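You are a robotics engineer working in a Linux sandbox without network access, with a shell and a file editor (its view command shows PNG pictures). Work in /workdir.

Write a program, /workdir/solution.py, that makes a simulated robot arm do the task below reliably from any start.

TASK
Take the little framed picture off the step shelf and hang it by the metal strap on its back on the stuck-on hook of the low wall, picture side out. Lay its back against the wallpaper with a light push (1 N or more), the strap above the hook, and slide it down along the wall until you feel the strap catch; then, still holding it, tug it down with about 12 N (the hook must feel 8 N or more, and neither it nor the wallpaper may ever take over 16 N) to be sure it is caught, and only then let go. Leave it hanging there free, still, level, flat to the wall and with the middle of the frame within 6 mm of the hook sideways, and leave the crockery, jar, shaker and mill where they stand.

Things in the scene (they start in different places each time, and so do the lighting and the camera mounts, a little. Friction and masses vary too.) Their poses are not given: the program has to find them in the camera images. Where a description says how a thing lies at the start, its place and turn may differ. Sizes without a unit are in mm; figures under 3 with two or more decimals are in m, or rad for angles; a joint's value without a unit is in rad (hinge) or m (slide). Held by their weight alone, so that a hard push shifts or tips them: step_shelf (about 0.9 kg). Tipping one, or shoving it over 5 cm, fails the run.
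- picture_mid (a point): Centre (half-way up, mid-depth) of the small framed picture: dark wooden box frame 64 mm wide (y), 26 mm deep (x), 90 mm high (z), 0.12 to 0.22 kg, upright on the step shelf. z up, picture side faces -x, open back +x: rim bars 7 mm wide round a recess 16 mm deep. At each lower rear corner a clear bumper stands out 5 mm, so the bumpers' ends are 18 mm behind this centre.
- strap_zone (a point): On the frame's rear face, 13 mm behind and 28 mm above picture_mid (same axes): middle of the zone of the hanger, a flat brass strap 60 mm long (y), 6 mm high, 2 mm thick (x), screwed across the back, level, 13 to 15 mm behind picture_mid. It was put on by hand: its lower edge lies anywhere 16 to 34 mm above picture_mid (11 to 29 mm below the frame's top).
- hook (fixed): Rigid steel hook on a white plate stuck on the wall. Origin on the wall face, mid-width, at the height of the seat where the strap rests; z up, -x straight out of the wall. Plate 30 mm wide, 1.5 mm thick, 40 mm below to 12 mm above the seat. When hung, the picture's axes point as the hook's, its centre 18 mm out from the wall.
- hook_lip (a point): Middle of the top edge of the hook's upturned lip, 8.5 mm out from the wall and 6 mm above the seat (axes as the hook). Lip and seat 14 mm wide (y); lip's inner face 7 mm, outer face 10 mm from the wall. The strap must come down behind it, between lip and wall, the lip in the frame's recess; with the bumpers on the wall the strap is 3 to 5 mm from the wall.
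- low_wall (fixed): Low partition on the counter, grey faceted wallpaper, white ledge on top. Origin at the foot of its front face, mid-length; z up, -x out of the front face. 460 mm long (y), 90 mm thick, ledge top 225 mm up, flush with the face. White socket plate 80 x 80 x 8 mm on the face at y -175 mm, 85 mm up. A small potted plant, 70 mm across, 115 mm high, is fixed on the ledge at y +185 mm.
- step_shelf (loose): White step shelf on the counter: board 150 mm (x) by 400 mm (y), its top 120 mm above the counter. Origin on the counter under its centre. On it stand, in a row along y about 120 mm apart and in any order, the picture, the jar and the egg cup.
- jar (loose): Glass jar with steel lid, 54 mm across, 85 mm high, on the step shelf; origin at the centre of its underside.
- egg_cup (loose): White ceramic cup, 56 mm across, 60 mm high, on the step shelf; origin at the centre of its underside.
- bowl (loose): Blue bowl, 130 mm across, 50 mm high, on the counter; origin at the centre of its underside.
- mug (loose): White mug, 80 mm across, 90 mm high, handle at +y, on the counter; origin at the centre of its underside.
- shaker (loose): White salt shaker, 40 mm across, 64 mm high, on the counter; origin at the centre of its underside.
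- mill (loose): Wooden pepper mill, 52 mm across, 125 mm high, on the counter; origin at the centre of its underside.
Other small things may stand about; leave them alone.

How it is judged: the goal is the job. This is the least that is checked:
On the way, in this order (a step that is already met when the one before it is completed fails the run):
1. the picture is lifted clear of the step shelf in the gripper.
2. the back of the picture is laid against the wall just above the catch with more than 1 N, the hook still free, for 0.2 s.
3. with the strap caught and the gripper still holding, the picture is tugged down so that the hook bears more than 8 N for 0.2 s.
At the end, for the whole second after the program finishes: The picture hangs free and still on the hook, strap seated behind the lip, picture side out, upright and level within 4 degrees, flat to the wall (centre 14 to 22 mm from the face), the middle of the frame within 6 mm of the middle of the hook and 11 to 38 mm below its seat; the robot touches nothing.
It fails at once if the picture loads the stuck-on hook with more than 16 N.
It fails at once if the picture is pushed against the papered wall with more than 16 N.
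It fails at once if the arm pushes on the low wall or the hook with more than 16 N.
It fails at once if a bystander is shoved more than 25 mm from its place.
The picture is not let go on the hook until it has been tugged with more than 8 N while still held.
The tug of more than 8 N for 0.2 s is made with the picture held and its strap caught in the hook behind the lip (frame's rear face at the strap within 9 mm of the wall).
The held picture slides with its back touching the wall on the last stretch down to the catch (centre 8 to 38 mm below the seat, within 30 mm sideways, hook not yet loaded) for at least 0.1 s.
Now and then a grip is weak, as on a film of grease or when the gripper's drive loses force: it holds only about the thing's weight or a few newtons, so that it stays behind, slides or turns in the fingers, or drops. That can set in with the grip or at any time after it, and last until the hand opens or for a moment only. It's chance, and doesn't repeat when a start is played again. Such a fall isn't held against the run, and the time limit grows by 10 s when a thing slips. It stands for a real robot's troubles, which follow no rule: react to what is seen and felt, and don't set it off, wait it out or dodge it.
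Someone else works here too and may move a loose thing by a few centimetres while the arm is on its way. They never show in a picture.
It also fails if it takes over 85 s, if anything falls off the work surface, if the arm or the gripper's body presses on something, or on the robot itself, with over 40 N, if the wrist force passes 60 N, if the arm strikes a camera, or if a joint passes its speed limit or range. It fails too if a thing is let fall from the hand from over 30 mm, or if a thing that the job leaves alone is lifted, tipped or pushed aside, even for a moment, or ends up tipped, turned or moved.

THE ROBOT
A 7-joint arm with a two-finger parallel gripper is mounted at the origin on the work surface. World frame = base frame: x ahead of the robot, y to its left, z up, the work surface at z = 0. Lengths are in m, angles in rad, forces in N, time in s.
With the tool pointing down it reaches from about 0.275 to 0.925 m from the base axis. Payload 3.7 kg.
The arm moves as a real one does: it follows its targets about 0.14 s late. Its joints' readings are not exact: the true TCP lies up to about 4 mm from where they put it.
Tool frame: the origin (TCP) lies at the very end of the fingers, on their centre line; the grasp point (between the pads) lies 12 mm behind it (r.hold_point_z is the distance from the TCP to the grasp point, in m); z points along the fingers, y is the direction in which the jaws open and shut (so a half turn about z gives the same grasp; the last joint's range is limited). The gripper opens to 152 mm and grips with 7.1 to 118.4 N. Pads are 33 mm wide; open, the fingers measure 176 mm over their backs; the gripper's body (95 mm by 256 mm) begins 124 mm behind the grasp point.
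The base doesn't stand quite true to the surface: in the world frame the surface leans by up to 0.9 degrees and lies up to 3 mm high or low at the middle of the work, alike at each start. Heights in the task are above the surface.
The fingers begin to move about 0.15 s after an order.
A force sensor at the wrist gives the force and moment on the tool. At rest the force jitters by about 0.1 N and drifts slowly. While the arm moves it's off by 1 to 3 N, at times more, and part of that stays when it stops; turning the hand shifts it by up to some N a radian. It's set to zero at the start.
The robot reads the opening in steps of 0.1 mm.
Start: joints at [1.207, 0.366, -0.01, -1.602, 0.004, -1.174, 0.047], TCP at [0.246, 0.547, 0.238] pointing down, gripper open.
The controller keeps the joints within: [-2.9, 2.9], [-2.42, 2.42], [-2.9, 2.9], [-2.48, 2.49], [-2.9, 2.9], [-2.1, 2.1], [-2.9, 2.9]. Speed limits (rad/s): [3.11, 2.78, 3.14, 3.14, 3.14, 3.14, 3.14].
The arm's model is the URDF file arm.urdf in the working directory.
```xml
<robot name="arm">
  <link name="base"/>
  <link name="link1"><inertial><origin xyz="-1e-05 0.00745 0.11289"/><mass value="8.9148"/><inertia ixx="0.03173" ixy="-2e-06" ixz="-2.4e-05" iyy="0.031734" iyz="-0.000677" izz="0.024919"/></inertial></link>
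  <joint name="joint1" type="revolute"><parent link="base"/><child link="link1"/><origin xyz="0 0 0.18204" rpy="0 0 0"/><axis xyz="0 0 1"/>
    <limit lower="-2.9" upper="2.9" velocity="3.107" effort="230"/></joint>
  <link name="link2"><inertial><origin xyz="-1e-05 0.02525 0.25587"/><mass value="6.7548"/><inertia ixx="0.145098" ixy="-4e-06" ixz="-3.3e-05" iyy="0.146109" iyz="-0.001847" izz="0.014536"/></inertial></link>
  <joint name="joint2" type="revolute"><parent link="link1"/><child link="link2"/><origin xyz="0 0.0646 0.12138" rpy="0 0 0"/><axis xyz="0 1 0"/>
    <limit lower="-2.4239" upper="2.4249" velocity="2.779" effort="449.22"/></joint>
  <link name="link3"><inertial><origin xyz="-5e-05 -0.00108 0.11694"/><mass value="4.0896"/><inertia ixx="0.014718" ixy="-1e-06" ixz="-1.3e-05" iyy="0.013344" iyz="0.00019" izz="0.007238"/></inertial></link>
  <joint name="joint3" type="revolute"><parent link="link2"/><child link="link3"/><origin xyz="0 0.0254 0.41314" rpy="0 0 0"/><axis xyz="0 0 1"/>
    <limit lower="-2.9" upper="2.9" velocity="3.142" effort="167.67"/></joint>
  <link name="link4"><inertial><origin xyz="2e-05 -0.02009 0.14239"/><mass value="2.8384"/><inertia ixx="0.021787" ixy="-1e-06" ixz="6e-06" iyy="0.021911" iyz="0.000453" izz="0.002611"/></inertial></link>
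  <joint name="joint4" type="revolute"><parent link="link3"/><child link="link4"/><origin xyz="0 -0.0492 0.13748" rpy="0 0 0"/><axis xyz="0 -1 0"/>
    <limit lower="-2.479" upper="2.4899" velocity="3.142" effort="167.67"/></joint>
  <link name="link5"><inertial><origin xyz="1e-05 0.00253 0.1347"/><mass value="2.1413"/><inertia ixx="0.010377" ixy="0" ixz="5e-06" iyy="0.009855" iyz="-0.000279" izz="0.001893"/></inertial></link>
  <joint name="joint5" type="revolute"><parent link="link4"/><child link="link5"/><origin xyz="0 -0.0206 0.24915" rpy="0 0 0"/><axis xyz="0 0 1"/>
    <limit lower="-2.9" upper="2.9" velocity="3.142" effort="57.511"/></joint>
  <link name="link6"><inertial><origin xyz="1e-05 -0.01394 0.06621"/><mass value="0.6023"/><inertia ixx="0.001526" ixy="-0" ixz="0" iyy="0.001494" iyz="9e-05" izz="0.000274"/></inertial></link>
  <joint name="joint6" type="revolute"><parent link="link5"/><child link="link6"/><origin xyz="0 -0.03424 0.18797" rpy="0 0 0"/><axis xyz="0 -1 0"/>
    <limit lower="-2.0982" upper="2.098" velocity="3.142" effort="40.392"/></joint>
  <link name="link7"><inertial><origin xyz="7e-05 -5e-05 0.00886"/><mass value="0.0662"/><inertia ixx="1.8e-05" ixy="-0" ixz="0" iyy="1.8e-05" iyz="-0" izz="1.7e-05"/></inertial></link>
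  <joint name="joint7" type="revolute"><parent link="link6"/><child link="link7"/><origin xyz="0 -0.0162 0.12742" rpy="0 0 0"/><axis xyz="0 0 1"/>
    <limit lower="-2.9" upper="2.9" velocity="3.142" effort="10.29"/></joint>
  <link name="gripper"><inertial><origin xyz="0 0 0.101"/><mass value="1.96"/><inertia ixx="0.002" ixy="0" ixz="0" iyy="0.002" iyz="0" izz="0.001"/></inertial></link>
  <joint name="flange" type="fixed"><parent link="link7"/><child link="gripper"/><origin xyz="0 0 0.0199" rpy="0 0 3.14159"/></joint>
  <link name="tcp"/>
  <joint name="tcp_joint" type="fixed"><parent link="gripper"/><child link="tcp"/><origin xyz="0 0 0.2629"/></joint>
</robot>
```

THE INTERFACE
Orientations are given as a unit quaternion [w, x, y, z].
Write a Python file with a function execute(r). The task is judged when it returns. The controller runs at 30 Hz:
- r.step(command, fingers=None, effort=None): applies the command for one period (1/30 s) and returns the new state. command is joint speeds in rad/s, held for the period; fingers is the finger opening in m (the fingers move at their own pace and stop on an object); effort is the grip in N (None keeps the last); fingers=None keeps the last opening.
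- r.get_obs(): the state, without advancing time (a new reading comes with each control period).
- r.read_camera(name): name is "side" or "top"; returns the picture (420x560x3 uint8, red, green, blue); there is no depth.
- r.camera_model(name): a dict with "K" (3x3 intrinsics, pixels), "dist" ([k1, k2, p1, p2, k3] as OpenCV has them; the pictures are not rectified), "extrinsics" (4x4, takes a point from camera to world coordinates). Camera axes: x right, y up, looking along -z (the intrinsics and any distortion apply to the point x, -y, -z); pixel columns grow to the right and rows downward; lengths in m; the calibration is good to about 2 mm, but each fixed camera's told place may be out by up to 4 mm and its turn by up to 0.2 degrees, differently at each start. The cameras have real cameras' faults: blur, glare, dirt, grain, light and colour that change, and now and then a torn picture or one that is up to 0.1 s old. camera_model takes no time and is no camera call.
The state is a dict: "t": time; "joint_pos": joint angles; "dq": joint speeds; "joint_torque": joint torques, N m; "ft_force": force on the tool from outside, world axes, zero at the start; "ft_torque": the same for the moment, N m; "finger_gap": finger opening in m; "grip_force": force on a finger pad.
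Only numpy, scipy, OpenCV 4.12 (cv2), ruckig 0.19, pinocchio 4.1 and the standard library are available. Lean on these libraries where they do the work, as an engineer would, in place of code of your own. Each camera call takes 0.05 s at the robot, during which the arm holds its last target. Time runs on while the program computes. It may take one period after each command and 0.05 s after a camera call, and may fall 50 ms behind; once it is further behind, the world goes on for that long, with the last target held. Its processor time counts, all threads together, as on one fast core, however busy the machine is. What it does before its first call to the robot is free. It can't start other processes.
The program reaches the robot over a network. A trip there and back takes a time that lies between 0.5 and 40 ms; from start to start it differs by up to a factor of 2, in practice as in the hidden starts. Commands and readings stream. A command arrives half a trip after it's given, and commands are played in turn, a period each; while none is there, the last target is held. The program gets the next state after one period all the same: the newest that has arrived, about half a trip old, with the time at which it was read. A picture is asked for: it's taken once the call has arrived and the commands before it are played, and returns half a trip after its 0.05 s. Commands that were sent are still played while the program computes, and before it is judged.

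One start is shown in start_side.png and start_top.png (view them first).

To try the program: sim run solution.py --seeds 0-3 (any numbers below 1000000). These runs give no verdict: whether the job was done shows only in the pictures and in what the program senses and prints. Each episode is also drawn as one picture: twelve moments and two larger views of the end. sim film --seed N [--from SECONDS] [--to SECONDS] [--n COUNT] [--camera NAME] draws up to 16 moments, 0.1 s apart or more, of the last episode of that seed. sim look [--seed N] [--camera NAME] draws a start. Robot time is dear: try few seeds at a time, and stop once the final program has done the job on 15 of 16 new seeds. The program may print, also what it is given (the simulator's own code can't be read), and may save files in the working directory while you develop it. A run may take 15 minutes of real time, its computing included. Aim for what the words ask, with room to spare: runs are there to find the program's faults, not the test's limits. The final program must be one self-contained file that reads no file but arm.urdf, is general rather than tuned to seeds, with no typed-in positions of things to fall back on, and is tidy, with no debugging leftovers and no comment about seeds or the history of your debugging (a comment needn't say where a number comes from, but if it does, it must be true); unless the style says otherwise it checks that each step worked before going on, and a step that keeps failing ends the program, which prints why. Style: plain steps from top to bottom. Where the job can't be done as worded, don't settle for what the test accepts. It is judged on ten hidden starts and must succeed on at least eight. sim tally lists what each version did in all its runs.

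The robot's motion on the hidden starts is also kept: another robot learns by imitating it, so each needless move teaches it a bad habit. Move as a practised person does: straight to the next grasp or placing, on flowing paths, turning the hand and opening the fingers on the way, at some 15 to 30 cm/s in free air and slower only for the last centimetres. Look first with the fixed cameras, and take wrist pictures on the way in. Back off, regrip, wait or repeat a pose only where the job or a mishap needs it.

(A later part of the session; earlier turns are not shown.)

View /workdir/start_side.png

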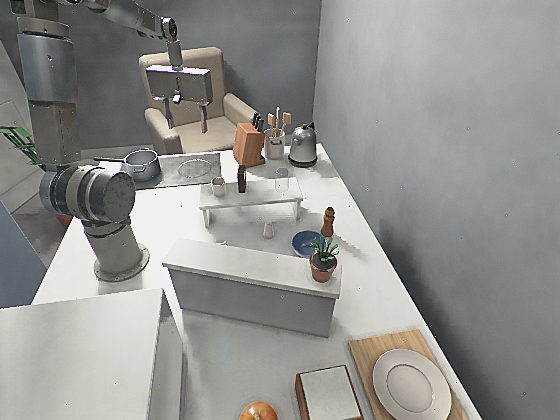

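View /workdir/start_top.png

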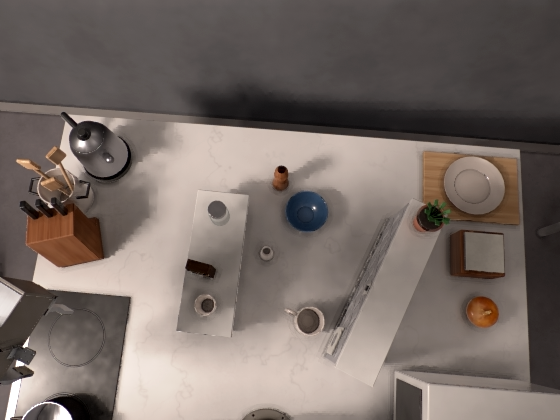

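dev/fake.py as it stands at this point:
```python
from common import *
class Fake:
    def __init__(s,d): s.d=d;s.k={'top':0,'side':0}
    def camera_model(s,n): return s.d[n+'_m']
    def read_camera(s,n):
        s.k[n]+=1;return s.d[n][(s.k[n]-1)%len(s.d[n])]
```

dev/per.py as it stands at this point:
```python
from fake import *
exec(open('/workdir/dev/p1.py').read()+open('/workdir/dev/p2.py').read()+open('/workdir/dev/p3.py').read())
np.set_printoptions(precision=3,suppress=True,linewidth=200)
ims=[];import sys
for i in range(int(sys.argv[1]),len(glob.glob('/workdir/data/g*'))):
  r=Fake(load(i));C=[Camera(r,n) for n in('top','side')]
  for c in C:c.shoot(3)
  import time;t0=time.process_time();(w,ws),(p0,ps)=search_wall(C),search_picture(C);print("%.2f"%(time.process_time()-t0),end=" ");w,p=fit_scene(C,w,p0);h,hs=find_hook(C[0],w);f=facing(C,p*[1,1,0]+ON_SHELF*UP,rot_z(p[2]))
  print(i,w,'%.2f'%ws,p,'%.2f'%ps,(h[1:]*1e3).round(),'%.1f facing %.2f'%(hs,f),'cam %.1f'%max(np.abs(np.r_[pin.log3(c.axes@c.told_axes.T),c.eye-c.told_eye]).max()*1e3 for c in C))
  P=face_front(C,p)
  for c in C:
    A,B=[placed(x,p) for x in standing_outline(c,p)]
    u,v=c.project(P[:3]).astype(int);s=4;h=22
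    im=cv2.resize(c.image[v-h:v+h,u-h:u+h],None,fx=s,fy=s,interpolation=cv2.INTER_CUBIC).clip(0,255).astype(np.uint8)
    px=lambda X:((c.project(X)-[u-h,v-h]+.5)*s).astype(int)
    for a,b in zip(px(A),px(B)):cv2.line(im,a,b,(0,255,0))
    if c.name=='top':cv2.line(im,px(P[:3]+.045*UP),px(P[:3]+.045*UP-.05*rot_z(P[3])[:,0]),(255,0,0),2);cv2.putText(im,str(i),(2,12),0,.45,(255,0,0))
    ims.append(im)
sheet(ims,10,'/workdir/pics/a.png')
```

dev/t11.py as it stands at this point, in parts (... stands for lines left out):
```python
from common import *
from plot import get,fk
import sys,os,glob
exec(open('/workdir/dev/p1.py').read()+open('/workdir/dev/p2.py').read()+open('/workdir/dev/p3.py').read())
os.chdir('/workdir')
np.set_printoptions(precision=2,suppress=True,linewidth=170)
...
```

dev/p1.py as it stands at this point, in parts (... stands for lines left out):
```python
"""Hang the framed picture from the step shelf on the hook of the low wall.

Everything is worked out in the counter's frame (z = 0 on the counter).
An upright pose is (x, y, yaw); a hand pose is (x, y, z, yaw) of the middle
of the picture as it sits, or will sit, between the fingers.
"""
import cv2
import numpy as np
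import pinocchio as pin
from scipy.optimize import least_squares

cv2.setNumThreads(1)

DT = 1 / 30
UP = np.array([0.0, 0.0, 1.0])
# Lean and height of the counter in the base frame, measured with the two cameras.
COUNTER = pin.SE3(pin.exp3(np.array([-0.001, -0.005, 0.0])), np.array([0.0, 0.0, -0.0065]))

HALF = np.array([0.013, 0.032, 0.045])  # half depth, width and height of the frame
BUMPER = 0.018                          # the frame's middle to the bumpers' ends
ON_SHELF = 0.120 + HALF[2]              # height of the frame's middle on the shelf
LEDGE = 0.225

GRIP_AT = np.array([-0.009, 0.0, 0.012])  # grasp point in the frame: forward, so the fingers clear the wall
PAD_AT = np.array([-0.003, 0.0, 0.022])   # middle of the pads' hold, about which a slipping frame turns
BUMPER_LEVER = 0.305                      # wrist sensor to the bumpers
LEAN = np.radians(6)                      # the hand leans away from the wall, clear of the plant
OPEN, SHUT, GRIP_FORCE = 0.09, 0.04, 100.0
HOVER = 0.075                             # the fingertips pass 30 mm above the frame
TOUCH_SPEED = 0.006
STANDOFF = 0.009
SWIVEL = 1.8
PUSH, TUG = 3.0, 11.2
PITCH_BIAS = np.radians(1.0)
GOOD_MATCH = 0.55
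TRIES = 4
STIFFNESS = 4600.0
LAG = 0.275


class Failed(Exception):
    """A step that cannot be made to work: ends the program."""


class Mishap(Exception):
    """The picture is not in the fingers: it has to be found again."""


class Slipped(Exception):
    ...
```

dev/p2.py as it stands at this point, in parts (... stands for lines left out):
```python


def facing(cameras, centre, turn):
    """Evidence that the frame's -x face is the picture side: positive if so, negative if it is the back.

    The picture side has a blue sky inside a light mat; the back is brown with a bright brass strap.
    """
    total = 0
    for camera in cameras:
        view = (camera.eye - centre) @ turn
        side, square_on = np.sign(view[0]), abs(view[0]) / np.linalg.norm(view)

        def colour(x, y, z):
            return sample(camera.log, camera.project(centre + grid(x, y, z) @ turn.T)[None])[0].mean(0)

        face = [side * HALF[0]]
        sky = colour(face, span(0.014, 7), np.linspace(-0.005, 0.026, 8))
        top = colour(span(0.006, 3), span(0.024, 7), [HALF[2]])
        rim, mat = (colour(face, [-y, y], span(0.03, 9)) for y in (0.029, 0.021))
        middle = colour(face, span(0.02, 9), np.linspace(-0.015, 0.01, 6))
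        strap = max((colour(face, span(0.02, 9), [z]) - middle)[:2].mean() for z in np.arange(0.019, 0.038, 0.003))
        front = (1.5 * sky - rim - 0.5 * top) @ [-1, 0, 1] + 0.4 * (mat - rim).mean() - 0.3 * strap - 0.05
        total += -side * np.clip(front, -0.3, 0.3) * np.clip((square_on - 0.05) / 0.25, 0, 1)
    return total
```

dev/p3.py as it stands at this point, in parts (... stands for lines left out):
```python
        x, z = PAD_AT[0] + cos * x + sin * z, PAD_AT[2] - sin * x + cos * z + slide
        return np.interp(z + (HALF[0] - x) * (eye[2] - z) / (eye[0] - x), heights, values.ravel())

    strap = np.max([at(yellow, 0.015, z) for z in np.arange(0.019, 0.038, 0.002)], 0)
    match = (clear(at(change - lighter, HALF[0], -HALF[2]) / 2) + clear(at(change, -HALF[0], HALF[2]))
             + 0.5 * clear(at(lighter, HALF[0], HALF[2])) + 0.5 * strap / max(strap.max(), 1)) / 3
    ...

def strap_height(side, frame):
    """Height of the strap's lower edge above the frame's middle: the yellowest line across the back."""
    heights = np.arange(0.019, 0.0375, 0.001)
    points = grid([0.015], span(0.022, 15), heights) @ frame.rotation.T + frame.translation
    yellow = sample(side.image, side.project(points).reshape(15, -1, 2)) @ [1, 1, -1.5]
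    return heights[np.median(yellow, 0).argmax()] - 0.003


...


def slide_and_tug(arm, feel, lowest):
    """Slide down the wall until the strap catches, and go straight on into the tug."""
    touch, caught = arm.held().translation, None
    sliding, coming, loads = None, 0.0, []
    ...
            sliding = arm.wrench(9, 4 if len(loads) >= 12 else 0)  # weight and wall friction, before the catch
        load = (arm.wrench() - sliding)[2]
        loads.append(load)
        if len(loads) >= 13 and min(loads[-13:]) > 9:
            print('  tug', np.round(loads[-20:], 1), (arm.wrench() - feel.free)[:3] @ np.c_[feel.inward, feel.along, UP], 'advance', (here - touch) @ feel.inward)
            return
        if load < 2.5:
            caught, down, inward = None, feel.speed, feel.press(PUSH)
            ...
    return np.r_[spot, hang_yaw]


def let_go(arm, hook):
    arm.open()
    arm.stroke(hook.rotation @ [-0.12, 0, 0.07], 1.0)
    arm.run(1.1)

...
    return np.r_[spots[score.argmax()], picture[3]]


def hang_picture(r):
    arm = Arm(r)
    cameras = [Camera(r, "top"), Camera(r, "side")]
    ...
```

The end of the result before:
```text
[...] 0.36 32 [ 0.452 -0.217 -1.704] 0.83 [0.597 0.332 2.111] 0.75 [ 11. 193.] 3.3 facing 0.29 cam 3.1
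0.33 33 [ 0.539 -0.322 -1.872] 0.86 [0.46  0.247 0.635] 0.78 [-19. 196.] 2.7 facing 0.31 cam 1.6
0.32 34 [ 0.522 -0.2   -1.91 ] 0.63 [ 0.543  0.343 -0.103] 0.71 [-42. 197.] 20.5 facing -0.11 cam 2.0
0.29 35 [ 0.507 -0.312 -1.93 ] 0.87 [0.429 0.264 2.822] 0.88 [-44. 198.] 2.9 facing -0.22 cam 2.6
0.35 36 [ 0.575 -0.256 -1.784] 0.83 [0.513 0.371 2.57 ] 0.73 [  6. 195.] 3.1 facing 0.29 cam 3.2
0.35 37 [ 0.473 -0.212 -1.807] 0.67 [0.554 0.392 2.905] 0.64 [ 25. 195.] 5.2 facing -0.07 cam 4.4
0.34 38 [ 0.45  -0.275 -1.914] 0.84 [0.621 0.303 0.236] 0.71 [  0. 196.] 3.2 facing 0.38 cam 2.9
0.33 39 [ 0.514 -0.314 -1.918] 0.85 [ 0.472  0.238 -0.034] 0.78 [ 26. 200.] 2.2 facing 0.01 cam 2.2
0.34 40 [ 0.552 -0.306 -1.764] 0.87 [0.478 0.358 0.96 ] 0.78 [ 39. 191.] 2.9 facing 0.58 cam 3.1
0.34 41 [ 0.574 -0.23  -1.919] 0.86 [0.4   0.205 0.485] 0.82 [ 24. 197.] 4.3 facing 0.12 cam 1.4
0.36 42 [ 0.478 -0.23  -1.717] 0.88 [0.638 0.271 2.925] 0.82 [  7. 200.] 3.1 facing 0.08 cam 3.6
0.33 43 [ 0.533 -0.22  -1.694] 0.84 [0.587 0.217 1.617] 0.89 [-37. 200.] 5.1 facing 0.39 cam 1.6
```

```bash
cd /workdir/dev; cat > fc.py <<'E'
from fake import *
exec(open('/workdir/dev/p1.py').read()+open('/workdir/dev/p2.py').read()+open('/workdir/dev/p3.py').read())
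np.set_printoptions(precision=2,suppress=True,linewidth=200)
for i in range(44):
  r=Fake(load(i));C=[Camera(r,n) for n in('top','side')]
  for c in C:c.shoot(3)
  w,p=fit_scene(C,search_wall(C)[0],search_picture(C)[0]);P=face_front(C,p);R=rot_z(P[3]);o=[]
  for c in C:
    v=(c.eye-P[:3])@R
    Y=[max(sample(c.log,c.project(P[:3]+grid([s*.0145],span(.026,9),[z])@R.T)[None])[0].mean(0)@[.5,.5,-1] for z in np.arange(.019,.038,.002)) for s in(1,-1)]
    o+=[v[0]/np.linalg.norm(v),facing([c],P[:3],R),Y[0]-Y[1]]
  print(i,np.array(o[:3]),np.array(o[3:]),'  <--' if o[1]+o[4]<.14 else '')
E
python fc.py
```

```text
0 [-0.21  0.19  0.23] [-0.81  0.3   0.15] 
1 [-0.26  0.18  0.15] [-0.15  0.03  0.22] 
2 [0.09 0.05 0.23] [0.59 0.3  0.44] 
3 [-0.18  0.11  0.18] [-0.82  0.3   0.01] 
4 [0.13 0.1  0.23] [0.8  0.3  0.27] 
5 [0.19 0.17 0.11] [0.48 0.3  0.25] 
6 [-0.28  0.28  0.24] [-0.35  0.3   0.14] 
7 [0.26 0.26 0.31] [0.79 0.17 0.17] 
8 [-0.06 -0.   -0.02] [-0.73  0.3   0.04] 
9 [0.17 0.15 0.04] [0.82 0.14 0.03] 
10 [-0.27  0.23  0.12] [-0.84  0.15  0.02] 
11 [-0.08 -0.01  0.01] [-0.76  0.18 -0.02] 
12 [0.29 0.29 0.21] [0.85 0.3  0.1 ] 
13 [0.2  0.14 0.01] [ 0.83  0.3  -0.  ] 
14 [0.15 0.13 0.04] [-0.05  0.    0.12]   <--
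15 [0.04 0.   0.09] [0.62 0.12 0.16]   <--
16 [0.18 0.15 0.09] [0.6 0.3 0.2] 
17 [-0.13  0.05  0.19] [0.16 0.13 0.22] 
18 [0.04 0.   0.03] [-0.56  0.02 -0.01]   <--
19 [0.21 0.2  0.08] [0.03 0.   0.19] 
20 [0.01 0.   0.13] [0.49 0.21 0.15] 
21 [-0.15  0.11  0.24] [0.25 0.24 0.15] 
22 [0.3  0.26 0.1 ] [ 0.73  0.04 -0.02] 
23 [-0.21  0.2   0.25] [-0.81  0.3   0.21] 
24 [0.12 0.05 0.03] [-0.26  0.01  0.18]   <--
25 [0.03 0.   0.01] [-0.47  0.23  0.04] 
26 [-0.18  0.16  0.15] [-0.72  0.3   0.04] 
27 [-0.03  0.    0.05] [-0.7   0.3   0.07] 
28 [0.22 0.21 0.03] [0.61 0.3  0.26] 
29 [-0.08  0.    0.09] [0.44 0.3  0.4 ] 
30 [ 0.24  0.18 -0.01] [0.8  0.3  0.29] 
31 [-0.08 -0.    0.12] [-0.09  0.02  0.18]   <--
32 [-0.12 -0.01  0.01] [-0.65  0.3   0.11] 
33 [-0.19  0.15  0.17] [-0.53  0.16  0.01] 
34 [0.15 0.11 0.09] [0.02 0.   0.15]   <--
35 [0.01 0.   0.06] [0.24 0.22 0.08] 
36 [-0.03  0.   -0.02] [-0.39  0.29  0.05] 
37 [-0.1   0.01  0.12] [0.11 0.07 0.03]   <--
38 [-0.29  0.08  0.06] [-0.36  0.3   0.06] 
39 [-0.11  0.01  0.16] [-0.01  0.    0.17]   <--
40 [-0.3   0.28  0.13] [-0.73  0.3   0.03] 
41 [-0.12  0.02  0.1 ] [-0.39  0.1   0.04]   <--
42 [ 0.2   0.08 -0.01] [0.   0.   0.24]   <--
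43 [-0.16  0.09  0.13] [-0.81  0.3   0.12]
```

```bash
cd /workdir; python - <<'E'
import re
p1,p2,p3=[open('dev/p%d.py'%i).read() for i in(1,2,3)]
head='''"""Hang the framed picture from the step shelf on the hook of the low wall.

The steps are in hang_picture(), at the end. Everything is worked out in the counter's frame (z = 0 on
the counter), in m, rad, N and s. A thing standing upright has the pose (x, y, yaw). The hand's pose is
that of the picture's middle as it sits, or will sit, between the fingers.
"""
import cv2
import numpy as np
import pinocchio as pin
from scipy.optimize import least_squares

cv2.setNumThreads(1)

DT = 1 / 30
UP = np.array([0.0, 0.0, 1.0])
TRIES = 4

# The things. The counter's lean and height in the base frame were measured with the two cameras.
COUNTER = pin.SE3(pin.exp3(np.array([-0.001, -0.005, 0.0])), np.array([0.0, 0.0, -0.0065]))
HALF = np.array([0.013, 0.032, 0.045])    # half the frame's depth, width and height
BUMPER = 0.018                            # from the frame's middle to the bumpers' ends
STRAP_MIDDLES = np.arange(0.019, 0.0375, 0.001)  # heights in the frame at which the strap may lie
ON_SHELF = 0.120 + HALF[2]                # height of the frame's middle on the shelf
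LEDGE = 0.225

# Seeing.
GOOD_MATCH = 0.55                         # outline score that counts as the picture
PITCH_BIAS = np.radians(1.0)              # a true frame looks a little short, and so pitched, on a light ground

# The grip.
GRIP_AT = np.array([-0.009, 0.0, 0.012])  # grasp point in the frame: forward, so the fingers clear the wall
PAD_AT = np.array([-0.003, 0.0, 0.022])   # middle of the pads' hold, about which a slipping frame turns
LEAN = np.radians(6)                      # the hand leans away from the wall, clear of the plant
OPEN, SHUT, GRIP_FORCE = 0.09, 0.04, 100.0
HOVER = 0.075                             # this far up, the fingertips pass 30 mm above the frame

# At the wall.
STANDOFF, TOUCH_SPEED = 0.009, 0.006      # the last stretch to the wall, and the speed on it
BUMPER_LEVER = 0.305                      # from the wrist sensor to the bumpers
PUSH = 3.0
TUG = 11.2                                # on top of the wall's friction, which is about 1 N
STIFFNESS = 4600.0                        # N/m of the arm pressing down, times its reach in m
LAG = 0.275                               # the arm's run-on, as time, after the catch is felt
SWIVEL = 1.8                              # turn of the third joint per m of slide


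'''
p1=head+p1[p1.index('class Failed'):]
p2='''

def facing(cameras, centre, turn):
    """Evidence that the frame's -x face is the picture side: positive if so, negative if it is the back.

    The picture side has a blue sky inside a light mat. The back is brown, with a bright brass strap
    that stands proud of it and so shows even edge-on.
    """
    total = 0
    for camera in cameras:
        def colour(x, y, z):
            return sample(camera.log, camera.project(centre + grid([x], y, z) @ turn.T)[None])[0].mean(0)

        def bands(x):
            return np.array([colour(x, span(0.024, 9), [z]) for z in STRAP_MIDDLES[::2]])

        view = (camera.eye - centre) @ turn
        side, square_on = np.sign(view[0]), abs(view[0]) / np.linalg.norm(view)
        face = side * HALF[0]
        sky = colour(face, span(0.014, 7), np.linspace(-0.005, 0.026, 8))
        wood = colour(0, span(0.024, 7), [HALF[2]])
        rim, mat = (colour(face, [-y, y], span(0.03, 9)) for y in (0.029, 0.021))
        strap = (bands(face) - colour(face, span(0.02, 9), span(0.012, 6)))[:, :2].mean(1).max()
        front = (1.5 * sky - rim - 0.5 * wood) @ [-1, 0, 1] + 0.4 * (mat - rim).mean() - 0.3 * strap - 0.05
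        total -= side * np.clip(front, -0.3, 0.3) * np.clip((square_on - 0.05) / 0.25, 0, 1)
        behind, before = ((bands(x) @ [0.5, 0.5, -1]).max() for x in (0.0145, -0.0145))
        total += np.clip(behind - before, -0.25, 0.25)
    return total
'''
p3=p3[:p3.index('def hang_picture')]
p3=''.join(l for l in p3.splitlines(True) if "print('  " not in l)
p3=p3.replace('''    heights = np.arange(0.019, 0.0375, 0.001)
    points = grid([0.015], span(0.022, 15), heights)''','''    points = grid([0.015], span(0.022, 15), STRAP_MIDDLES)''').replace('return heights[np.median','return STRAP_MIDDLES[np.median').replace('np.arange(0.019, 0.038, 0.002)','STRAP_MIDDLES[::2]')
p3=p3.replace('''    """Slide down the wall until the strap catches, and go straight on into the tug."""''','''    """Slide down the wall until the strap catches, and go straight on into the tug. Returns the tug's force."""''').replace('''min(loads[-13:]) > 9:
            return
''','''min(loads[-13:]) > 9:
            return load
''')
p3=p3.replace('''def let_go(arm, hook):
''','''def let_go(arm, hook):
    """Open, and draw the hand back and up."""
''')
p3+='''def pick_up(arm, side, picture, before_wall):
    """Take the picture from where it stands, shelf or ledge, to the front of the hook."""
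    on_shelf = picture[2] < LEDGE
    if on_shelf:
        reach(arm, side, picture)
    else:
        arm.head_for(picture, speed=0.08)
        arm.run()
    grasp(arm)
    carry(arm, 0.11 if on_shelf else 0.025, before_wall)


def hook_on(arm, hook, in_hand, strap, before_wall):
    """Lay the picture on the wall, slide and tug. If that goes wrong, come back off the wall and return False."""
    hung = hook.act(np.array([-BUMPER, 0, -strap]) - in_hand.translation)  # the hand, with the strap seated
    feel = WallFeel(arm, hook)
    try:
        lay_on_wall(arm, feel, start=hung + hook.rotation @ [-STANDOFF, 0, 0.028])
        touch = (arm.held().translation - hung) @ hook.rotation
        tug = slide_and_tug(arm, feel, lowest=hung[2] - 0.015)
    except Slipped as reason:
        print(f"{reason}: taking the picture off the wall")
        unhook(arm, feel, before_wall)
        return False
    catch = arm.held().translation[2] - hung[2]
    print(f"wall felt {touch[0] * 1000:+.1f} mm and catch {catch * 1000:+.1f} mm from where they were seen; "
          f"tugged with {tug:.1f} N")
    return True


def hang_picture(r):
    arm = Arm(r)
    top, side = cameras = Camera(r, "top"), Camera(r, "side")
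    hook, picture = survey(cameras)

    in_hand = None
    for _ in range(TRIES + 1):
        picture[3], hang_yaw = arm.choose_grip(picture, hook)
        before_wall = np.r_[hook.act(np.array([-BUMPER - 0.06, 0, 0.05])), hang_yaw]
        try:
            pick_up(arm, side, picture, before_wall)
            earlier = in_hand
            in_hand, strap = inspect(arm, side)
            if not arm.is_firm():
                print("the grip has gone weak")
            elif not sits_true(in_hand, earlier):
                print("the picture does not sit true in the fingers")
            elif hook_on(arm, hook, in_hand, strap, before_wall):
                break
            else:
                in_hand, _ = inspect(arm, side)
            print("standing the picture on the ledge to take a new grip")
            picture = set_on_ledge(arm, hook, hang_yaw, in_hand)
        except Mishap as reason:
            print(f"{reason}: looking again")
            picture = look_again(arm, cameras) if picture[2] < LEDGE else look_on_ledge(arm, side, picture)
    else:
        raise Failed("the picture could not be hung in several tries")

    let_go(arm, hook)
    if not hangs(top, side, hook, strap):
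        raise Failed("the picture was let go after the tug, but the cameras do not show it on the hook")


def execute(r):
    try:
        hang_picture(r)
        print("the picture hangs on the hook")
    except Failed as reason:
        print(f"stopped: {reason}")
'''
open('solution.py','w').write(p1+p2+p3)
E
cd dev; for f in hand.py per.py; do sed -i "s|^exec(open('/workdir/dev/p1.py').*|exec(open('/workdir/solution.py').read())|" $f; done; python per.py 0 | awk '{print $2, $(NF-2)}' | paste -s; python hand.py | awk '{print $NF}' | paste -s; cd ..; awk 'length>118' solution.py; sed -n '50,2000p' solution.py
```

```text
0 0.89	1 0.60	2 -0.83	3 0.64	4 -0.89	5 -0.83	6 0.97	7 -0.83	8 0.34	9 -0.34	10 0.53	11 0.17	12 -0.92	13 -0.45	14 0.29	15 -0.36	16 -0.81	17 -0.61	18 0.05	19 -0.48	20 -0.47	21 -0.77	22 -0.38	23 0.94	24 0.29	25 0.31	26 0.65	27 0.44	28 -0.79	29 -0.65	30 -0.72	31 0.31	32 0.41	33 0.54	34 -0.36	35 -0.36	36 0.32	37 -0.23	38 0.50	39 0.35	40 0.77	41 0.28	42 0.31	43 0.64
0.48	0.55	0.55	0.55	0.55	0.55	0.16	0.45	0.43	0.32	0.46	0.48	0.51	0.5	0.55	0.55	0.22	0.28	0.27	0.26	0.23	0.55	0.55	0.55	-0.36	0.25	0.25	0.55	0.55	0.39	0.45	0.55

class Mishap(Exception):
    """The picture is not in the fingers: it has to be found again."""


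class Slipped(Exception):
    """The picture is still held, but the grip or the catch is no good."""


# ---------------------------------------------------------------- geometry

def rot_z(angle):
    return pin.exp3(angle * UP)


def rot_y(angle):
    return pin.exp3(np.array([0.0, angle, 0.0]))


def yaw_of(pose):
    return np.arctan2(-pose.rotation[0, 1], pose.rotation[1, 1])


def pitch_of(pose):
    return np.arctan2(pose.rotation[0, 2], pose.rotation[2, 2])


def numbers(pose, yaw):
    """A nearly upright pose with the given yaw as x, y, z, yaw, roll, pitch."""
    return np.r_[pose.translation, yaw, pin.log3(rot_z(-yaw) @ pose.rotation)[:2]]


def wrap(angle):
    return (angle + np.pi) % (2 * np.pi) - np.pi


def grid(*axes):
    return np.stack(np.meshgrid(*axes, indexing="ij"), -1).reshape(-1, len(axes))


def span(half, count):
    return np.linspace(-half, half, count)


def placed(points, poses):
    """Points of a thing, put at one or many upright poses."""
    c, s = np.cos(poses[..., 2:3]), np.sin(poses[..., 2:3])
    x = poses[..., 0:1] + c * points[:, 0] - s * points[:, 1]
    y = poses[..., 1:2] + s * points[:, 0] + c * points[:, 1]
    return np.stack([x, y, np.broadcast_to(points[:, 2], x.shape)], -1)


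def pieces(edges, length):
    """Cut straight edges into short pieces; returns their first and last points."""
    cuts = [np.linspace(a, b, max(1, round(np.linalg.norm(np.subtract(a, b)) / length)) + 1)
            for a, b in edges]
    return np.vstack([c[:-1] for c in cuts]), np.vstack([c[1:] for c in cuts])


def wall_edges():
    """The edges of the low wall that each camera sees, in the wall's frame."""
    back, end = 0.098, 0.236  # the ledge overhangs at the back and the ends
    both = [((back, -0.23, LEDGE), (back, 0.13, LEDGE)), ((0.005, -end, LEDGE), (0.093, -end, LEDGE))]
    top = [((0, -0.225, 0.21), (0, 0.225, 0.21)), ((0.003, end, LEDGE), (0.03, end, LEDGE)),
           ((0, -0.23, 0.04), (0, -0.23, 0.19)), ((0, 0.23, 0.04), (0, 0.23, 0.19))]
    side = [((0, -0.23, LEDGE), (0, 0.13, LEDGE)), ((0.05, end, LEDGE), (0.093, end, LEDGE)),
            ((back, -0.22, 0.205), (back, 0.22, 0.205)), ((0.09, -0.22, 0), (0.09, 0.22, 0)),
            ((0.09, -0.23, 0.01), (0.09, -0.23, 0.19)), ((0.09, 0.23, 0.01), (0.09, 0.23, 0.19))]
    return {"top": pieces(both + top, 0.03), "side": pieces(both + side, 0.03)}


WALL_EDGES = wall_edges()
SIGNS = grid([-1, 1], [-1, 1], [-1, 1])
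CORNERS = SIGNS * HALF
EDGES = np.array([(i, j) for i in range(8) for j in range(i) if (SIGNS[i] != SIGNS[j]).sum() == 1])
EDGE_FACES = (SIGNS[EDGES[:, 0]] + SIGNS[EDGES[:, 1]]) // 2


def on_outline(eye):
    """Which of the frame's edges bound it as seen from eye (given in the frame's axes)."""
    return (eye[..., None, :] * EDGE_FACES > HALF).sum(-1) == 1


def outline(eye):
    a, b = CORNERS[EDGES[on_outline(eye)]].transpose(1, 0, 2)
    inset = 0.003 * (b - a) / np.linalg.norm(b - a, axis=1, keepdims=True)
    return pieces(list(zip(a + inset, b - inset)), 0.016)


# ------------------------------------------------------------------ vision

def blobs(image, inner, outer):
    return cv2.GaussianBlur(image, (0, 0), inner) - cv2.GaussianBlur(image, (0, 0), outer)


def peaks(image, count, size):
    rows, cols = np.nonzero((image == cv2.dilate(image, np.ones((size, size), np.uint8))) & (image > 0))
    order = np.argsort(-image[rows, cols])[:count]
    return rows[order], cols[order]


def sample(image, pixels):
    flat = np.ascontiguousarray(pixels, np.float32).reshape(len(pixels), -1, 2)
    values = cv2.remap(image, flat, None, cv2.INTER_LINEAR, borderMode=cv2.BORDER_REPLICATE)
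    return values.reshape(pixels.shape[:-1] + image.shape[2:])


class Camera:
    """A fixed camera with its latest picture."""

    def __init__(self, r, name):
        self.r, self.name = r, name
        model = r.camera_model(name)
        self.K, self.dist = model["K"], model["dist"]
        told = COUNTER.inverse().homogeneous @ model["extrinsics"]
        self.told_axes, self.told_eye = told[:3, :3] * [1, -1, -1], told[:3, 3]
        self.correct(np.zeros(6))

    def correct(self, error):
        self.axes, self.eye = pin.exp3(error[:3]) @ self.told_axes, self.told_eye + error[3:]

    def shoot(self, count=1):
        """Take a picture; the mean of several has less grain and flicker."""
        self.image = np.mean([self.r.read_camera(self.name) for _ in range(count)], 0, np.float32)
        self.log = cv2.log(self.image + 20)
        # Direction of the edges as a doubled angle, at about unit length wherever an edge is clear.
        smooth = cv2.GaussianBlur(self.log, (0, 0), 0.8)
        gx, gy = cv2.Sobel(smooth, -1, 1, 0, scale=1 / 8), cv2.Sobel(smooth, -1, 0, 1, scale=1 / 8)
        xx, yy, xy = (cv2.GaussianBlur(cv2.transform(g, np.ones((1, 3))), (0, 0), 1.0)
                      for g in (gx * gx, gy * gy, gx * gy))
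        strength = xx + yy + 4 * np.median((xx + yy)[::4, ::4]) + 3e-5
        self.lines = cv2.merge([(yy - xx) / strength, -2 * xy / strength])

    def project(self, points):
        local = (points - self.eye) @ self.axes
        x, y = local[..., 0] / local[..., 2], local[..., 1] / local[..., 2]
        k1, k2, p1, p2, k3 = self.dist
        rr = x * x + y * y
        radial = 1 + rr * (k1 + rr * (k2 + rr * k3))
        u = x * radial + 2 * p1 * x * y + p2 * (rr + 2 * x * x)
        v = y * radial + 2 * p2 * x * y + p1 * (rr + 2 * y * y)
        return np.stack([u * self.K[0, 0] + self.K[0, 2], v * self.K[1, 1] + self.K[1, 2]], -1)

    def agreement(self, pixels, directions):
        """1 where the picture has an edge along the given direction, 0 where it has none."""
        seen, dx, dy = sample(self.lines, pixels), directions[..., 0], directions[..., 1]
        return (seen[..., 0] * (dx * dx - dy * dy) + seen[..., 1] * 2 * dx * dy) / (dx * dx + dy * dy + 1e-6)

    def frame_score(self, centres, turns):
        """How well the frame's outline matches, for many poses."""
        corners = self.project(centres[:, None] + CORNERS @ turns.transpose(0, 2, 1)).astype(np.float32)
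        start = corners[:, EDGES[:, 0]]
        along = corners[:, EDGES[:, 1]] - start
        weight = on_outline(((self.eye - centres)[:, None] @ turns)[:, 0]) * np.linalg.norm(along, axis=2)
        score = sum(self.agreement(start + t * along, along) for t in (0.2, 0.5, 0.8)) / 3
        return (score * weight).sum(1) / weight.sum(1)

    def find_edges(self, first, last, reach):
        """The real edge next to each piece, up to reach pixels off: pixel, normal and weight."""
        a, b = self.project(first), self.project(last)
        normal = (b - a)[:, ::-1] * [1, -1] / np.linalg.norm(b - a, axis=1, keepdims=True)
        across = np.arange(-reach - 1, reach + 1.01, 0.25)
        strip = np.linspace(a, b, 10, axis=1)[:, 1:-1, None] + normal[:, None, None] * across[:, None]
        profile = sample(self.image, strip).mean(1)
        slope = cv2.GaussianBlur(np.linalg.norm(profile[:, 4:] - profile[:, :-4], axis=2), (7, 1), 1.5)
        left, mid, right, across = slope[:, :-2], slope[:, 1:-1], slope[:, 2:], across[3:-3]
        peak = (mid >= right) & (mid > left)
        best = np.arange(len(a)), np.argmax(peak * mid * np.exp(-(across / reach) ** 2), 1)
        left, mid, right = left[best], mid[best], right[best]
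        offset = across[best[1]] + 0.25 * np.clip((left - right) / (2 * (left - 2 * mid + right) - 1e-6), -1, 1)
        weight = peak.any(1) * mid ** 2 / (mid ** 2 + 4 * slope.min(1) ** 2 + 25)
        return (a + b) / 2 + normal * offset[:, None], normal, weight


def fit_edges(model, start, spread, reaches):
    """Adjust the numbers of model(x) -> [(camera, first, last)] until its edges lie on the real ones.

    spread says how far each number may be expected to lie from start.
    """
    change = np.zeros(len(start))
    for reach in reaches:
        found = [camera.find_edges(first, last, reach) for camera, first, last in model(start + change * spread)]

        def misfit(change):
            gaps = [((camera.project((first + last) / 2) - pixel) * normal).sum(1) * weight / 0.4
                    for (camera, first, last), (pixel, normal, weight) in zip(model(start + change * spread), found)]
            return np.concatenate(gaps + [change])

        change = least_squares(misfit, change, loss="soft_l1", ftol=1e-4, max_nfev=30).x
    return start + change * spread


def work_area(height):
    x, y = np.meshgrid(np.arange(0.1, 0.95, 0.005), np.arange(-0.7, 0.7, 0.005))
    return np.dstack([x, y, np.full_like(x, height)])


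def wall_score(cameras, poses, every=1):
    total = 0
    for camera in cameras:
        a, b = (camera.project(placed(p[::every], poses)) for p in WALL_EDGES[camera.name])
        total = total + camera.agreement((a + b) / 2, b - a).mean(1)
    return total / len(cameras)


def search_wall(cameras):
    """Find the plant's leaves, then swing the wall round them until its edges match."""
    area, green = work_area(LEDGE + 0.085), 0
    for camera in cameras:
        tint = sample(cv2.transform(camera.log, np.array([[-0.5, 1, -0.5]])), camera.project(area))
        green = green + np.sqrt(np.maximum(blobs(tint, 3, 8), 0))
    rough = []
    for plant in area[peaks(green, 3, 15)]:
        poses = grid(span(0.016, 5), span(0.016, 5), span(np.pi, 181)) + plant * [1, 1, 0]
        poses[:, :2] = placed(np.array([[-0.048, -0.185, 0]]), poses)[:, 0, :2]
        rough += list(poses[np.argsort(-wall_score(cameras, poses, 3))[:4]])
    poses = (np.array(rough)[:, None] + grid(span(0.008, 5), span(0.008, 5), span(0.024, 5))).reshape(-1, 3)
    score = wall_score(cameras, poses)
    return poses[score.argmax()], score.max()


def standing_score(cameras, poses):
    centres = poses * [1, 1, 0] + ON_SHELF * UP
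    turns = placed(np.eye(3), poses * [0, 0, 1]).transpose(0, 2, 1)
    return np.mean([camera.frame_score(centres, turns) for camera in cameras], 0)


def search_picture(cameras):
    """Try the frame's outline at shelf height, wherever the top camera shows something darker than its surround."""
    top, area = cameras[0], work_area(ON_SHELF)
    dark = -blobs(sample(top.log[..., 1:].mean(2), top.project(area)), 3, 8)
    dark /= np.sqrt(cv2.GaussianBlur(dark ** 2, (0, 0), 10)) + 0.005
    spots = area[(dark > 0.4) & (np.abs(np.linalg.norm(area[..., :2], axis=2) - 0.6) < 0.32)] * [1, 1, 0]
    poses = np.array([spots + [0, 0, yaw] for yaw in np.arange(12) * np.pi / 12])
    score = np.concatenate([standing_score([top], batch) for batch in poses])
    poses = poses.reshape(-1, 3)[np.argsort(-score)[:3000]]
    poses = poses[np.argsort(-standing_score(cameras, poses))[:24]]
    poses = (poses[:, None] + grid(span(0.004, 5), span(0.004, 5), span(0.12, 5))).reshape(-1, 3)
    score = standing_score(cameras, poses)
    return poses[score.argmax()], score.max()


def standing_outline(camera, pose):
    middle = pose * [1, 1, 0] + ON_SHELF * UP
    return [p + ON_SHELF * UP for p in outline((camera.eye - middle) @ rot_z(pose[2]))]


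def fit_scene(cameras, wall, picture):
    """Refine both poses, and with them the errors in the cameras' told mounts."""
    outlines = [standing_outline(camera, picture) for camera in cameras]

    def model(x):
        edges = []
        for camera, error, frame in zip(cameras, x[6:].reshape(2, 6), outlines):
            camera.correct(error)
            edges.append((camera, *(np.vstack([placed(w, x[:3]), placed(f, x[3:6])])
                                    for w, f in zip(WALL_EDGES[camera.name], frame))))
        return edges

    spread = np.r_[[0.02, 0.02, 0.1] * 2, ([0.0015] * 3 + [0.002] * 3) * 2]
    x = fit_edges(model, np.r_[wall, picture, np.zeros(12)], spread, (4, 2.5, 1.5))
    model(x)
    return x[:3], x[3:6]


def find_hook(top, wall):
    """The hook's seat is the one small dark spot on the wallpaper. Returns its origin and how it stands out."""
    face = grid([-0.0045], span(0.12, 481), np.arange(0.1, LEDGE - 0.012, 0.001))
    dark = sample(-blobs(top.log.mean(2), 0.9, 2.5), top.project(placed(face, wall)).reshape(481, -1, 2)).ravel()
    near = np.abs(face[:, 1] - face[dark.argmax(), 1]) < 0.02
    spot = np.average(face, 0, near * np.maximum(dark - 0.5 * dark.max(), 0))
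    return spot * [0, 1, 1], dark.max() / dark[~near].max()


def facing(cameras, centre, turn):
    """Evidence that the frame's -x face is the picture side: positive if so, negative if it is the back.

    The picture side has a blue sky inside a light mat. The back is brown, with a bright brass strap
    that stands proud of it and so shows even edge-on.
    """
    total = 0
    for camera in cameras:
        def colour(x, y, z):
            return sample(camera.log, camera.project(centre + grid([x], y, z) @ turn.T)[None])[0].mean(0)

        def bands(x):
            return np.array([colour(x, span(0.024, 9), [z]) for z in STRAP_MIDDLES[::2]])

        view = (camera.eye - centre) @ turn
        side, square_on = np.sign(view[0]), abs(view[0]) / np.linalg.norm(view)
        face = side * HALF[0]
        sky = colour(face, span(0.014, 7), np.linspace(-0.005, 0.026, 8))
        wood = colour(0, span(0.024, 7), [HALF[2]])
        rim, mat = (colour(face, [-y, y], span(0.03, 9)) for y in (0.029, 0.021))
        strap = (bands(face) - colour(face, span(0.02, 9), span(0.012, 6)))[:, :2].mean(1).max()
        front = (1.5 * sky - rim - 0.5 * wood) @ [-1, 0, 1] + 0.4 * (mat - rim).mean() - 0.3 * strap - 0.05
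        total -= side * np.clip(front, -0.3, 0.3) * np.clip((square_on - 0.05) / 0.25, 0, 1)
        behind, before = ((bands(x) @ [0.5, 0.5, -1]).max() for x in (0.0145, -0.0145))
        total += np.clip(behind - before, -0.25, 0.25)
    return total


def survey(cameras):
    """Find the wall, the hook and the picture. Returns the hook's frame and the picture's hand pose."""
    for _ in range(TRIES):
        for camera in cameras:
            camera.correct(np.zeros(6))
            camera.shoot(3)
        (wall, wall_match), (picture, picture_match) = search_wall(cameras), search_picture(cameras)
        if wall_match < 0.45 or picture_match < GOOD_MATCH:
            continue
        wall, picture = fit_scene(cameras, wall, picture)
        hook, contrast = find_hook(cameras[0], wall)
        if contrast > 1.5:
            return pin.SE3(rot_z(wall[2]), placed(hook[None], wall)[0]), face_front(cameras, picture)
< truncated lines 318-501 >
...e] += np.linalg.solve(jacobian.T @ jacobian + 1e-6 * np.eye(6), jacobian.T @ error)
        if np.any(q < self.model.lowerPositionLimit + 0.02) or np.any(q > self.model.upperPositionLimit - 0.02):
            raise Failed("the path leaves the arm's range")
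        speeds = (q - self.q) / DT
        speeds /= max(1.0, np.abs(speeds).max() / 2.4)
        self.q += speeds * DT
        self.obs = self.r.step(speeds, self.fingers, GRIP_FORCE)
        self.wrenches.append(np.r_[self.obs["ft_force"], self.obs["ft_torque"]])

    def run(self, time=None, until=lambda: False):
        """Play for a time, or to the end of the strokes. If until() holds first, brake and return True."""
        if time is None:
            time = max([length - age for _, length, age in self.strokes], default=0) + DT
        for _ in range(round(time / DT)):
            self.tick()
            if until():
                self.brake()
                return True
        return False

    def brake(self):
        """Give up the strokes and come to rest, the sooner the slower the hand goes."""
        rate, self.strokes = self.rate, []
        for share in np.linspace(1, 0, 2 + int(np.linalg.norm(rate[:3]) / 0.05))[1:-1]:
            self.tick(share * rate)

    def held(self):
        """The frame's pose according to the joint readings."""
        return self.tcp_pose(np.array(self.obs["joint_pos"])) * self.grip.inverse()

    def wrench(self, count=1, ago=0):
        return np.median(self.wrenches[-count - ago:len(self.wrenches) - ago], 0)

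    def is_empty(self):
        return self.obs["finger_gap"] < 2 * HALF[1] - 0.006

    def is_firm(self):
        return self.obs["grip_force"] > 0.7 * GRIP_FORCE

    def open(self):
        self.fingers = OPEN
        if not self.run(1.5, lambda: self.obs["finger_gap"] > OPEN - 0.012):
            raise Failed("the fingers do not open")


# ------------------------------------------------------------------- steps

def reach(arm, side, picture):
    """Bring the open fingers down round the picture on the shelf."""
    before = side.log
    arm.fingers = OPEN
    time = arm.head_for(picture + [0, 0, HOVER, 0], least=1.1)
    arm.run(time - 0.55)
    arm.stroke(-0.015 * UP, 0.9)
    arm.run(0.35)
    if not still_there(side, picture, before):
        arm.run()
        raise Mishap("the picture has been moved")
    arm.head_for(picture, least=0.9)
    arm.run(0.3)
    free = arm.wrench(5)
    if arm.run(until=lambda: (arm.wrench() - free)[2] > 8):
        raise Mishap("the fingers met something on the way down")


def grasp(arm):
    """Close gently on the frame's sides, and once more if the grip stays weak."""
    for _ in range(TRIES):
        for gap in np.arange(OPEN - 0.008, 2 * HALF[1] - 0.004, -0.002):
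            arm.fingers = gap
            arm.tick()
        arm.fingers = SHUT
        firm = arm.run(0.6, arm.is_firm)
        if abs(arm.obs["finger_gap"] - 2 * HALF[1]) > 0.003:
            raise Mishap("the fingers did not close on the frame's sides")
        if firm:
            return
        print("the grip is weak: gripping again")
        arm.open()
    raise Failed("the grip stays weak")


def carry(arm, lift, goal):
    """Lift the picture, take it across and come down to the goal in one sweep."""
    arm.stroke(lift * UP, 1.1)
    lost = arm.run(0.5, arm.is_empty)
    if not lost:
        time = arm.head_for(np.r_[goal[:2], arm.goal()[2], goal[3]], speed=0.2, least=1.2)
        lost = arm.run(max(0.6 * time, time - 1.0), arm.is_empty)
    if not lost:
        arm.head_for(goal, least=1.0)
        lost = arm.run(until=arm.is_empty)
    if lost:
        raise Mishap("the picture slipped out of the fingers")


def inspect(arm, side):
    """See how the picture sits in the fingers. Returns its pose relative to the hand's, and the strap's height."""
    for _ in range(TRIES):
        arm.run(0.1)
        side.shoot(2)
        arm.tick()
        seen, match = see_in_hand(side, arm.held())
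        if arm.is_empty():
            raise Mishap("the picture slipped out of the fingers")
        if match > 0.35:
            in_hand = arm.held().actInv(seen)
            if facing([side], seen.translation, seen.rotation) < -0.12:
                in_hand.rotation = in_hand.rotation @ rot_z(np.pi)
            return in_hand, strap_height(side, seen)
    raise Failed("cannot make out the picture in the fingers")


def sits_true(in_hand, earlier):
    """Whether the picture sits as it was gripped, to within what the side camera can tell.

    If a new grip shows the same small offsets as the earlier one, they are the camera's and no slip.
    """
    def near(slide, pitch, slack):
        return abs(in_hand.translation[2] - slide) < 0.007 * slack and abs(pitch_of(in_hand) - pitch) < 0.055 * slack

    same = earlier is not None and near(earlier.translation[2], pitch_of(earlier), 0.4) and near(0, PITCH_BIAS, 2)
    return in_hand.rotation[0, 0] > 0 and (near(0, PITCH_BIAS, 1) or same)


class WallFeel:
    """Slow moves of the held picture at the wall, and the push on it.

    The joints stick when they stop or reverse, and the push then jumps. A slight, steady swivel of the
    elbow keeps them all creeping one way, which leaves the hand softly sprung.
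    """

    def __init__(self, arm, hook):
        self.arm, self.free = arm, arm.wrench(3)
        self.inward, self.along = hook.rotation[:, 0], hook.rotation[:, 1]
        self.swivel = -np.sign(np.cross(hook.translation, self.inward)[2]) * SWIVEL
        # The speed from which the arm, stopped at the catch, runs on by just enough to give the tug.
        self.stiffness = STIFFNESS / np.linalg.norm(hook.translation[:2])
        self.speed = TUG / (self.stiffness * LAG)

    def push(self):
        """Taken from the wrist's moment, which is much quieter than its force."""
        return (self.arm.wrench() - self.free)[3:] @ self.along / BUMPER_LEVER

    def press(self, target):
        """The speed towards the wall that brings the push to the target."""
        return np.clip(0.0004 * (target - self.push()), -0.003, 0.002)

    def move(self, inward, down):
        self.arm.tick(inward * self.inward - down * UP, self.swivel * abs(down))


def lay_on_wall(arm, feel, start):
    """Go to start, a little off the wall, and on inwards and down until the bumpers touch."""
    time = 1.0
    creep = TOUCH_SPEED * feel.inward - feel.speed * UP
    arm.stroke(np.r_[start - arm.pose[:3] - creep * time, 0, 0, 0, feel.swivel * feel.speed * time], time)
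    while arm.strokes:
        feel.move(TOUCH_SPEED, feel.speed)
        if feel.push() > PUSH:
            arm.strokes = []
            raise Slipped("the picture met something before the wall")
    feel.free = arm.wrench(15)
    for _ in range(round(2.2 * STANDOFF / TOUCH_SPEED / DT)):
        feel.move(TOUCH_SPEED, feel.speed)
        if feel.push() > 1.0:
            return
    raise Slipped("the wall was not felt")


def slide_and_tug(arm, feel, lowest):
    """Slide down the wall until the strap catches, and go straight on into the tug. Returns the tug's force."""
    touch, caught = arm.held().translation, None
    sliding, coming, loads = None, 0.0, []
    for _ in range(round(15 / DT)):
        here = arm.held().translation
        if len(loads) < 12 or loads[-1] < 1.5:
            sliding = arm.wrench(9, 4 if len(loads) >= 12 else 0)  # weight and wall friction, before the catch
        load = (arm.wrench() - sliding)[2]
        loads.append(load)
        if len(loads) >= 13 and min(loads[-13:]) > 9:
            return load
        if load < 2.5:
            caught, down, inward = None, feel.speed, feel.press(PUSH)
            if (here - touch) @ feel.inward > 0.0014:
                raise Slipped("the picture turned in the fingers against the wall")
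        else:
            # The arm lags, so part of the load is still to come from the travel already commanded.
            down, inward = np.clip(((TUG - load) / feel.stiffness - coming) / 0.1, 0, feel.speed), 0.0
            caught = here[2] if caught is None else caught
            if caught - here[2] > 0.004:
                raise Slipped("the fingers slid down the frame in the tug")
        if here[2] < lowest or arm.is_empty():
            break
        coming += (down - coming / LAG) * DT
        feel.move(inward, down)
    raise Slipped("no firm catch was felt")


def unhook(arm, feel, goal):
    """Ease off the wall, lift the strap over the lip, draw the frame off the hook and come away."""
    start = arm.held().translation
    for _ in range(round(5 / DT)):
        moved = arm.held().translation - start
        if -moved @ feel.inward > 0.007 and moved[2] > 0.012:
            arm.head_for(goal, least=1.0)
            arm.run()
            return
        if moved[2] < 0.012:
            inward, up = 2 * min(feel.press(0.5), 0), 0.015
        else:
            inward, up = -TOUCH_SPEED * (feel.push() > -1.5), 0.004
        arm.tick(inward * feel.inward + up * UP, feel.swivel * feel.speed * 1.5)
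    raise Failed("the picture does not come off the hook")


def set_on_ledge(arm, hook, hang_yaw, in_hand):
    """Stand the picture upright on the wall's ledge, back to the rear, and let go. Returns its hand pose."""
    spot = hook.act(np.array([0.04, 0, 0])) * [1, 1, 0] + (LEDGE + HALF[2]) * UP
    # The frame rights itself from a small tilt, so only the rest of the tilt is taken out.
    sense = np.sign(in_hand.rotation[0, 0])
    hand = pin.SE3(hook.rotation @ rot_y(sense * np.clip(pitch_of(in_hand), -0.07, 0.07)), spot) * in_hand.inverse()
    yaw = hang_yaw + np.pi * np.sign(arm.q[6]) * (sense < 0)
    above = numbers(hand, yaw) + [0, 0, 0.03, 0, 0, 0]
    arm.stroke((above[2] - arm.pose[2]) * UP, 0.9)
    arm.run(0.55)
    arm.run(arm.head_for(above, least=1.1) - 0.2)
    arm.stroke(-0.02 * UP, 0.8)
    for _ in range(round(0.9 / DT)):
        arm.tick(-0.004 * UP)
    free = arm.wrench(5)
    for _ in range(round(6 / DT)):
        arm.tick(-0.004 * UP)
        if arm.is_empty() or (arm.wrench(2) - free)[2] > 1.5:
            break
    arm.open()
    return np.r_[spot, hang_yaw]


def let_go(arm, hook):
    """Open, and draw the hand back and up."""
    arm.open()
    arm.stroke(hook.rotation @ [-0.12, 0, 0.07], 1.0)
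    arm.run(1.1)


def hangs(top, side, hook, strap):
    """Whether the top camera shows the frame on the hook, or the side camera its top edge over the ledge."""
    spots = grid([-BUMPER], span(0.006, 7), span(0.006, 7) - strap) @ hook.rotation.T + hook.translation
    top.shoot()
    score = top.frame_score(spots, np.broadcast_to(hook.rotation, (len(spots), 3, 3))).max()
    side.shoot()
    edge = side.project(spots[:, None] + grid([-HALF[0]], span(0.026, 9), [HALF[2]]) @ hook.rotation.T)
    return score > 0.45 or side.agreement(edge, edge[:, -1:] - edge[:, :1]).mean(1).max() > 0.7


def look_again(arm, cameras):
    """Open, get out of the top camera's way and find the picture on the shelf."""
    arm.open()
    arm.stroke(max(ON_SHELF + HOVER - arm.pose[2], 0) * UP, 0.7)
    arm.run(0.5)
    for distance in (0.16, 1.0):
        way = (arm.home - arm.goal()[:3]) * [1, 1, 0]
        way *= min(1.0, distance / max(np.linalg.norm(way), 1e-6))
        arm.stroke(way, max(0.9, np.linalg.norm(way) / 0.22))
        arm.run()
        picture = find_picture(cameras)
        if picture is not None:
            return picture
    raise Failed("the picture no longer stands on the shelf")


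def look_on_ledge(arm, side, picture):
    """Open, rise above the place on the ledge and see that the picture still stands there."""
    arm.open()
    arm.stroke(max(picture[2] + HOVER - arm.pose[2], 0) * UP, 0.7)
    arm.run(0.5)
    arm.head_for(picture + [0, 0, HOVER, 0])
    arm.run()
    side.shoot(2)
    spots = picture[:3] + grid(span(0.012, 13), span(0.012, 13), [0])
    score = side.frame_score(spots, np.broadcast_to(rot_z(picture[3]), (len(spots), 3, 3)))
    if score.max() < GOOD_MATCH:
        raise Failed("the picture no longer stands on the ledge")
    return np.r_[spots[score.argmax()], picture[3]]


def pick_up(arm, side, picture, before_wall):
    """Take the picture from where it stands, shelf or ledge, to the front of the hook."""
    on_shelf = picture[2] < LEDGE
    if on_shelf:
        reach(arm, side, picture)
    else:
        arm.head_for(picture, speed=0.08)
        arm.run()
    grasp(arm)
    carry(arm, 0.11 if on_shelf else 0.025, before_wall)


def hook_on(arm, hook, in_hand, strap, before_wall):
    """Lay the picture on the wall, slide and tug. If that goes wrong, come back off the wall and return False."""
    hung = hook.act(np.array([-BUMPER, 0, -strap]) - in_hand.translation)  # the hand, with the strap seated
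    feel = WallFeel(arm, hook)
    try:
        lay_on_wall(arm, feel, start=hung + hook.rotation @ [-STANDOFF, 0, 0.028])
        touch = (arm.held().translation - hung) @ hook.rotation
        tug = slide_and_tug(arm, feel, lowest=hung[2] - 0.015)
    except Slipped as reason:
        print(f"{reason}: taking the picture off the wall")
        unhook(arm, feel, before_wall)
        return False
    catch = arm.held().translation[2] - hung[2]
    print(f"wall felt {touch[0] * 1000:+.1f} mm and catch {catch * 1000:+.1f} mm from where they were seen; "
          f"tugged with {tug:.1f} N")
    return True


def hang_picture(r):
    arm = Arm(r)
    top, side = cameras = Camera(r, "top"), Camera(r, "side")
    hook, picture = survey(cameras)

    in_hand = None
    for _ in range(TRIES + 1):
        picture[3], hang_yaw = arm.choose_grip(picture, hook)
        before_wall = np.r_[hook.act(np.array([-BUMPER - 0.06, 0, 0.05])), hang_yaw]
        try:
            pick_up(arm, side, picture, before_wall)
            earlier = in_hand
            in_hand, strap = inspect(arm, side)
            if not arm.is_firm():
                print("the grip has gone weak")
            elif not sits_true(in_hand, earlier):
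                print("the picture does not sit true in the fingers")
            elif hook_on(arm, hook, in_hand, strap, before_wall):
                break
            else:
                in_hand, _ = inspect(arm, side)
            print("standing the picture on the ledge to take a new grip")
            picture = set_on_ledge(arm, hook, hang_yaw, in_hand)
        except Mishap as reason:
            print(f"{reason}: looking again")
            picture = look_again(arm, cameras) if picture[2] < LEDGE else look_on_ledge(arm, side, picture)
    else:
        raise Failed("the picture could not be hung in several tries")

    let_go(arm, hook)
    if not hangs(top, side, hook, strap):
        raise Failed("the picture was let go after the tug, but the cameras do not show it on the hook")


def execute(r):
    try:
        hang_picture(r)
        print("the picture hangs on the hook")
    except Failed as reason:
        print(f"stopped: {reason}")
```

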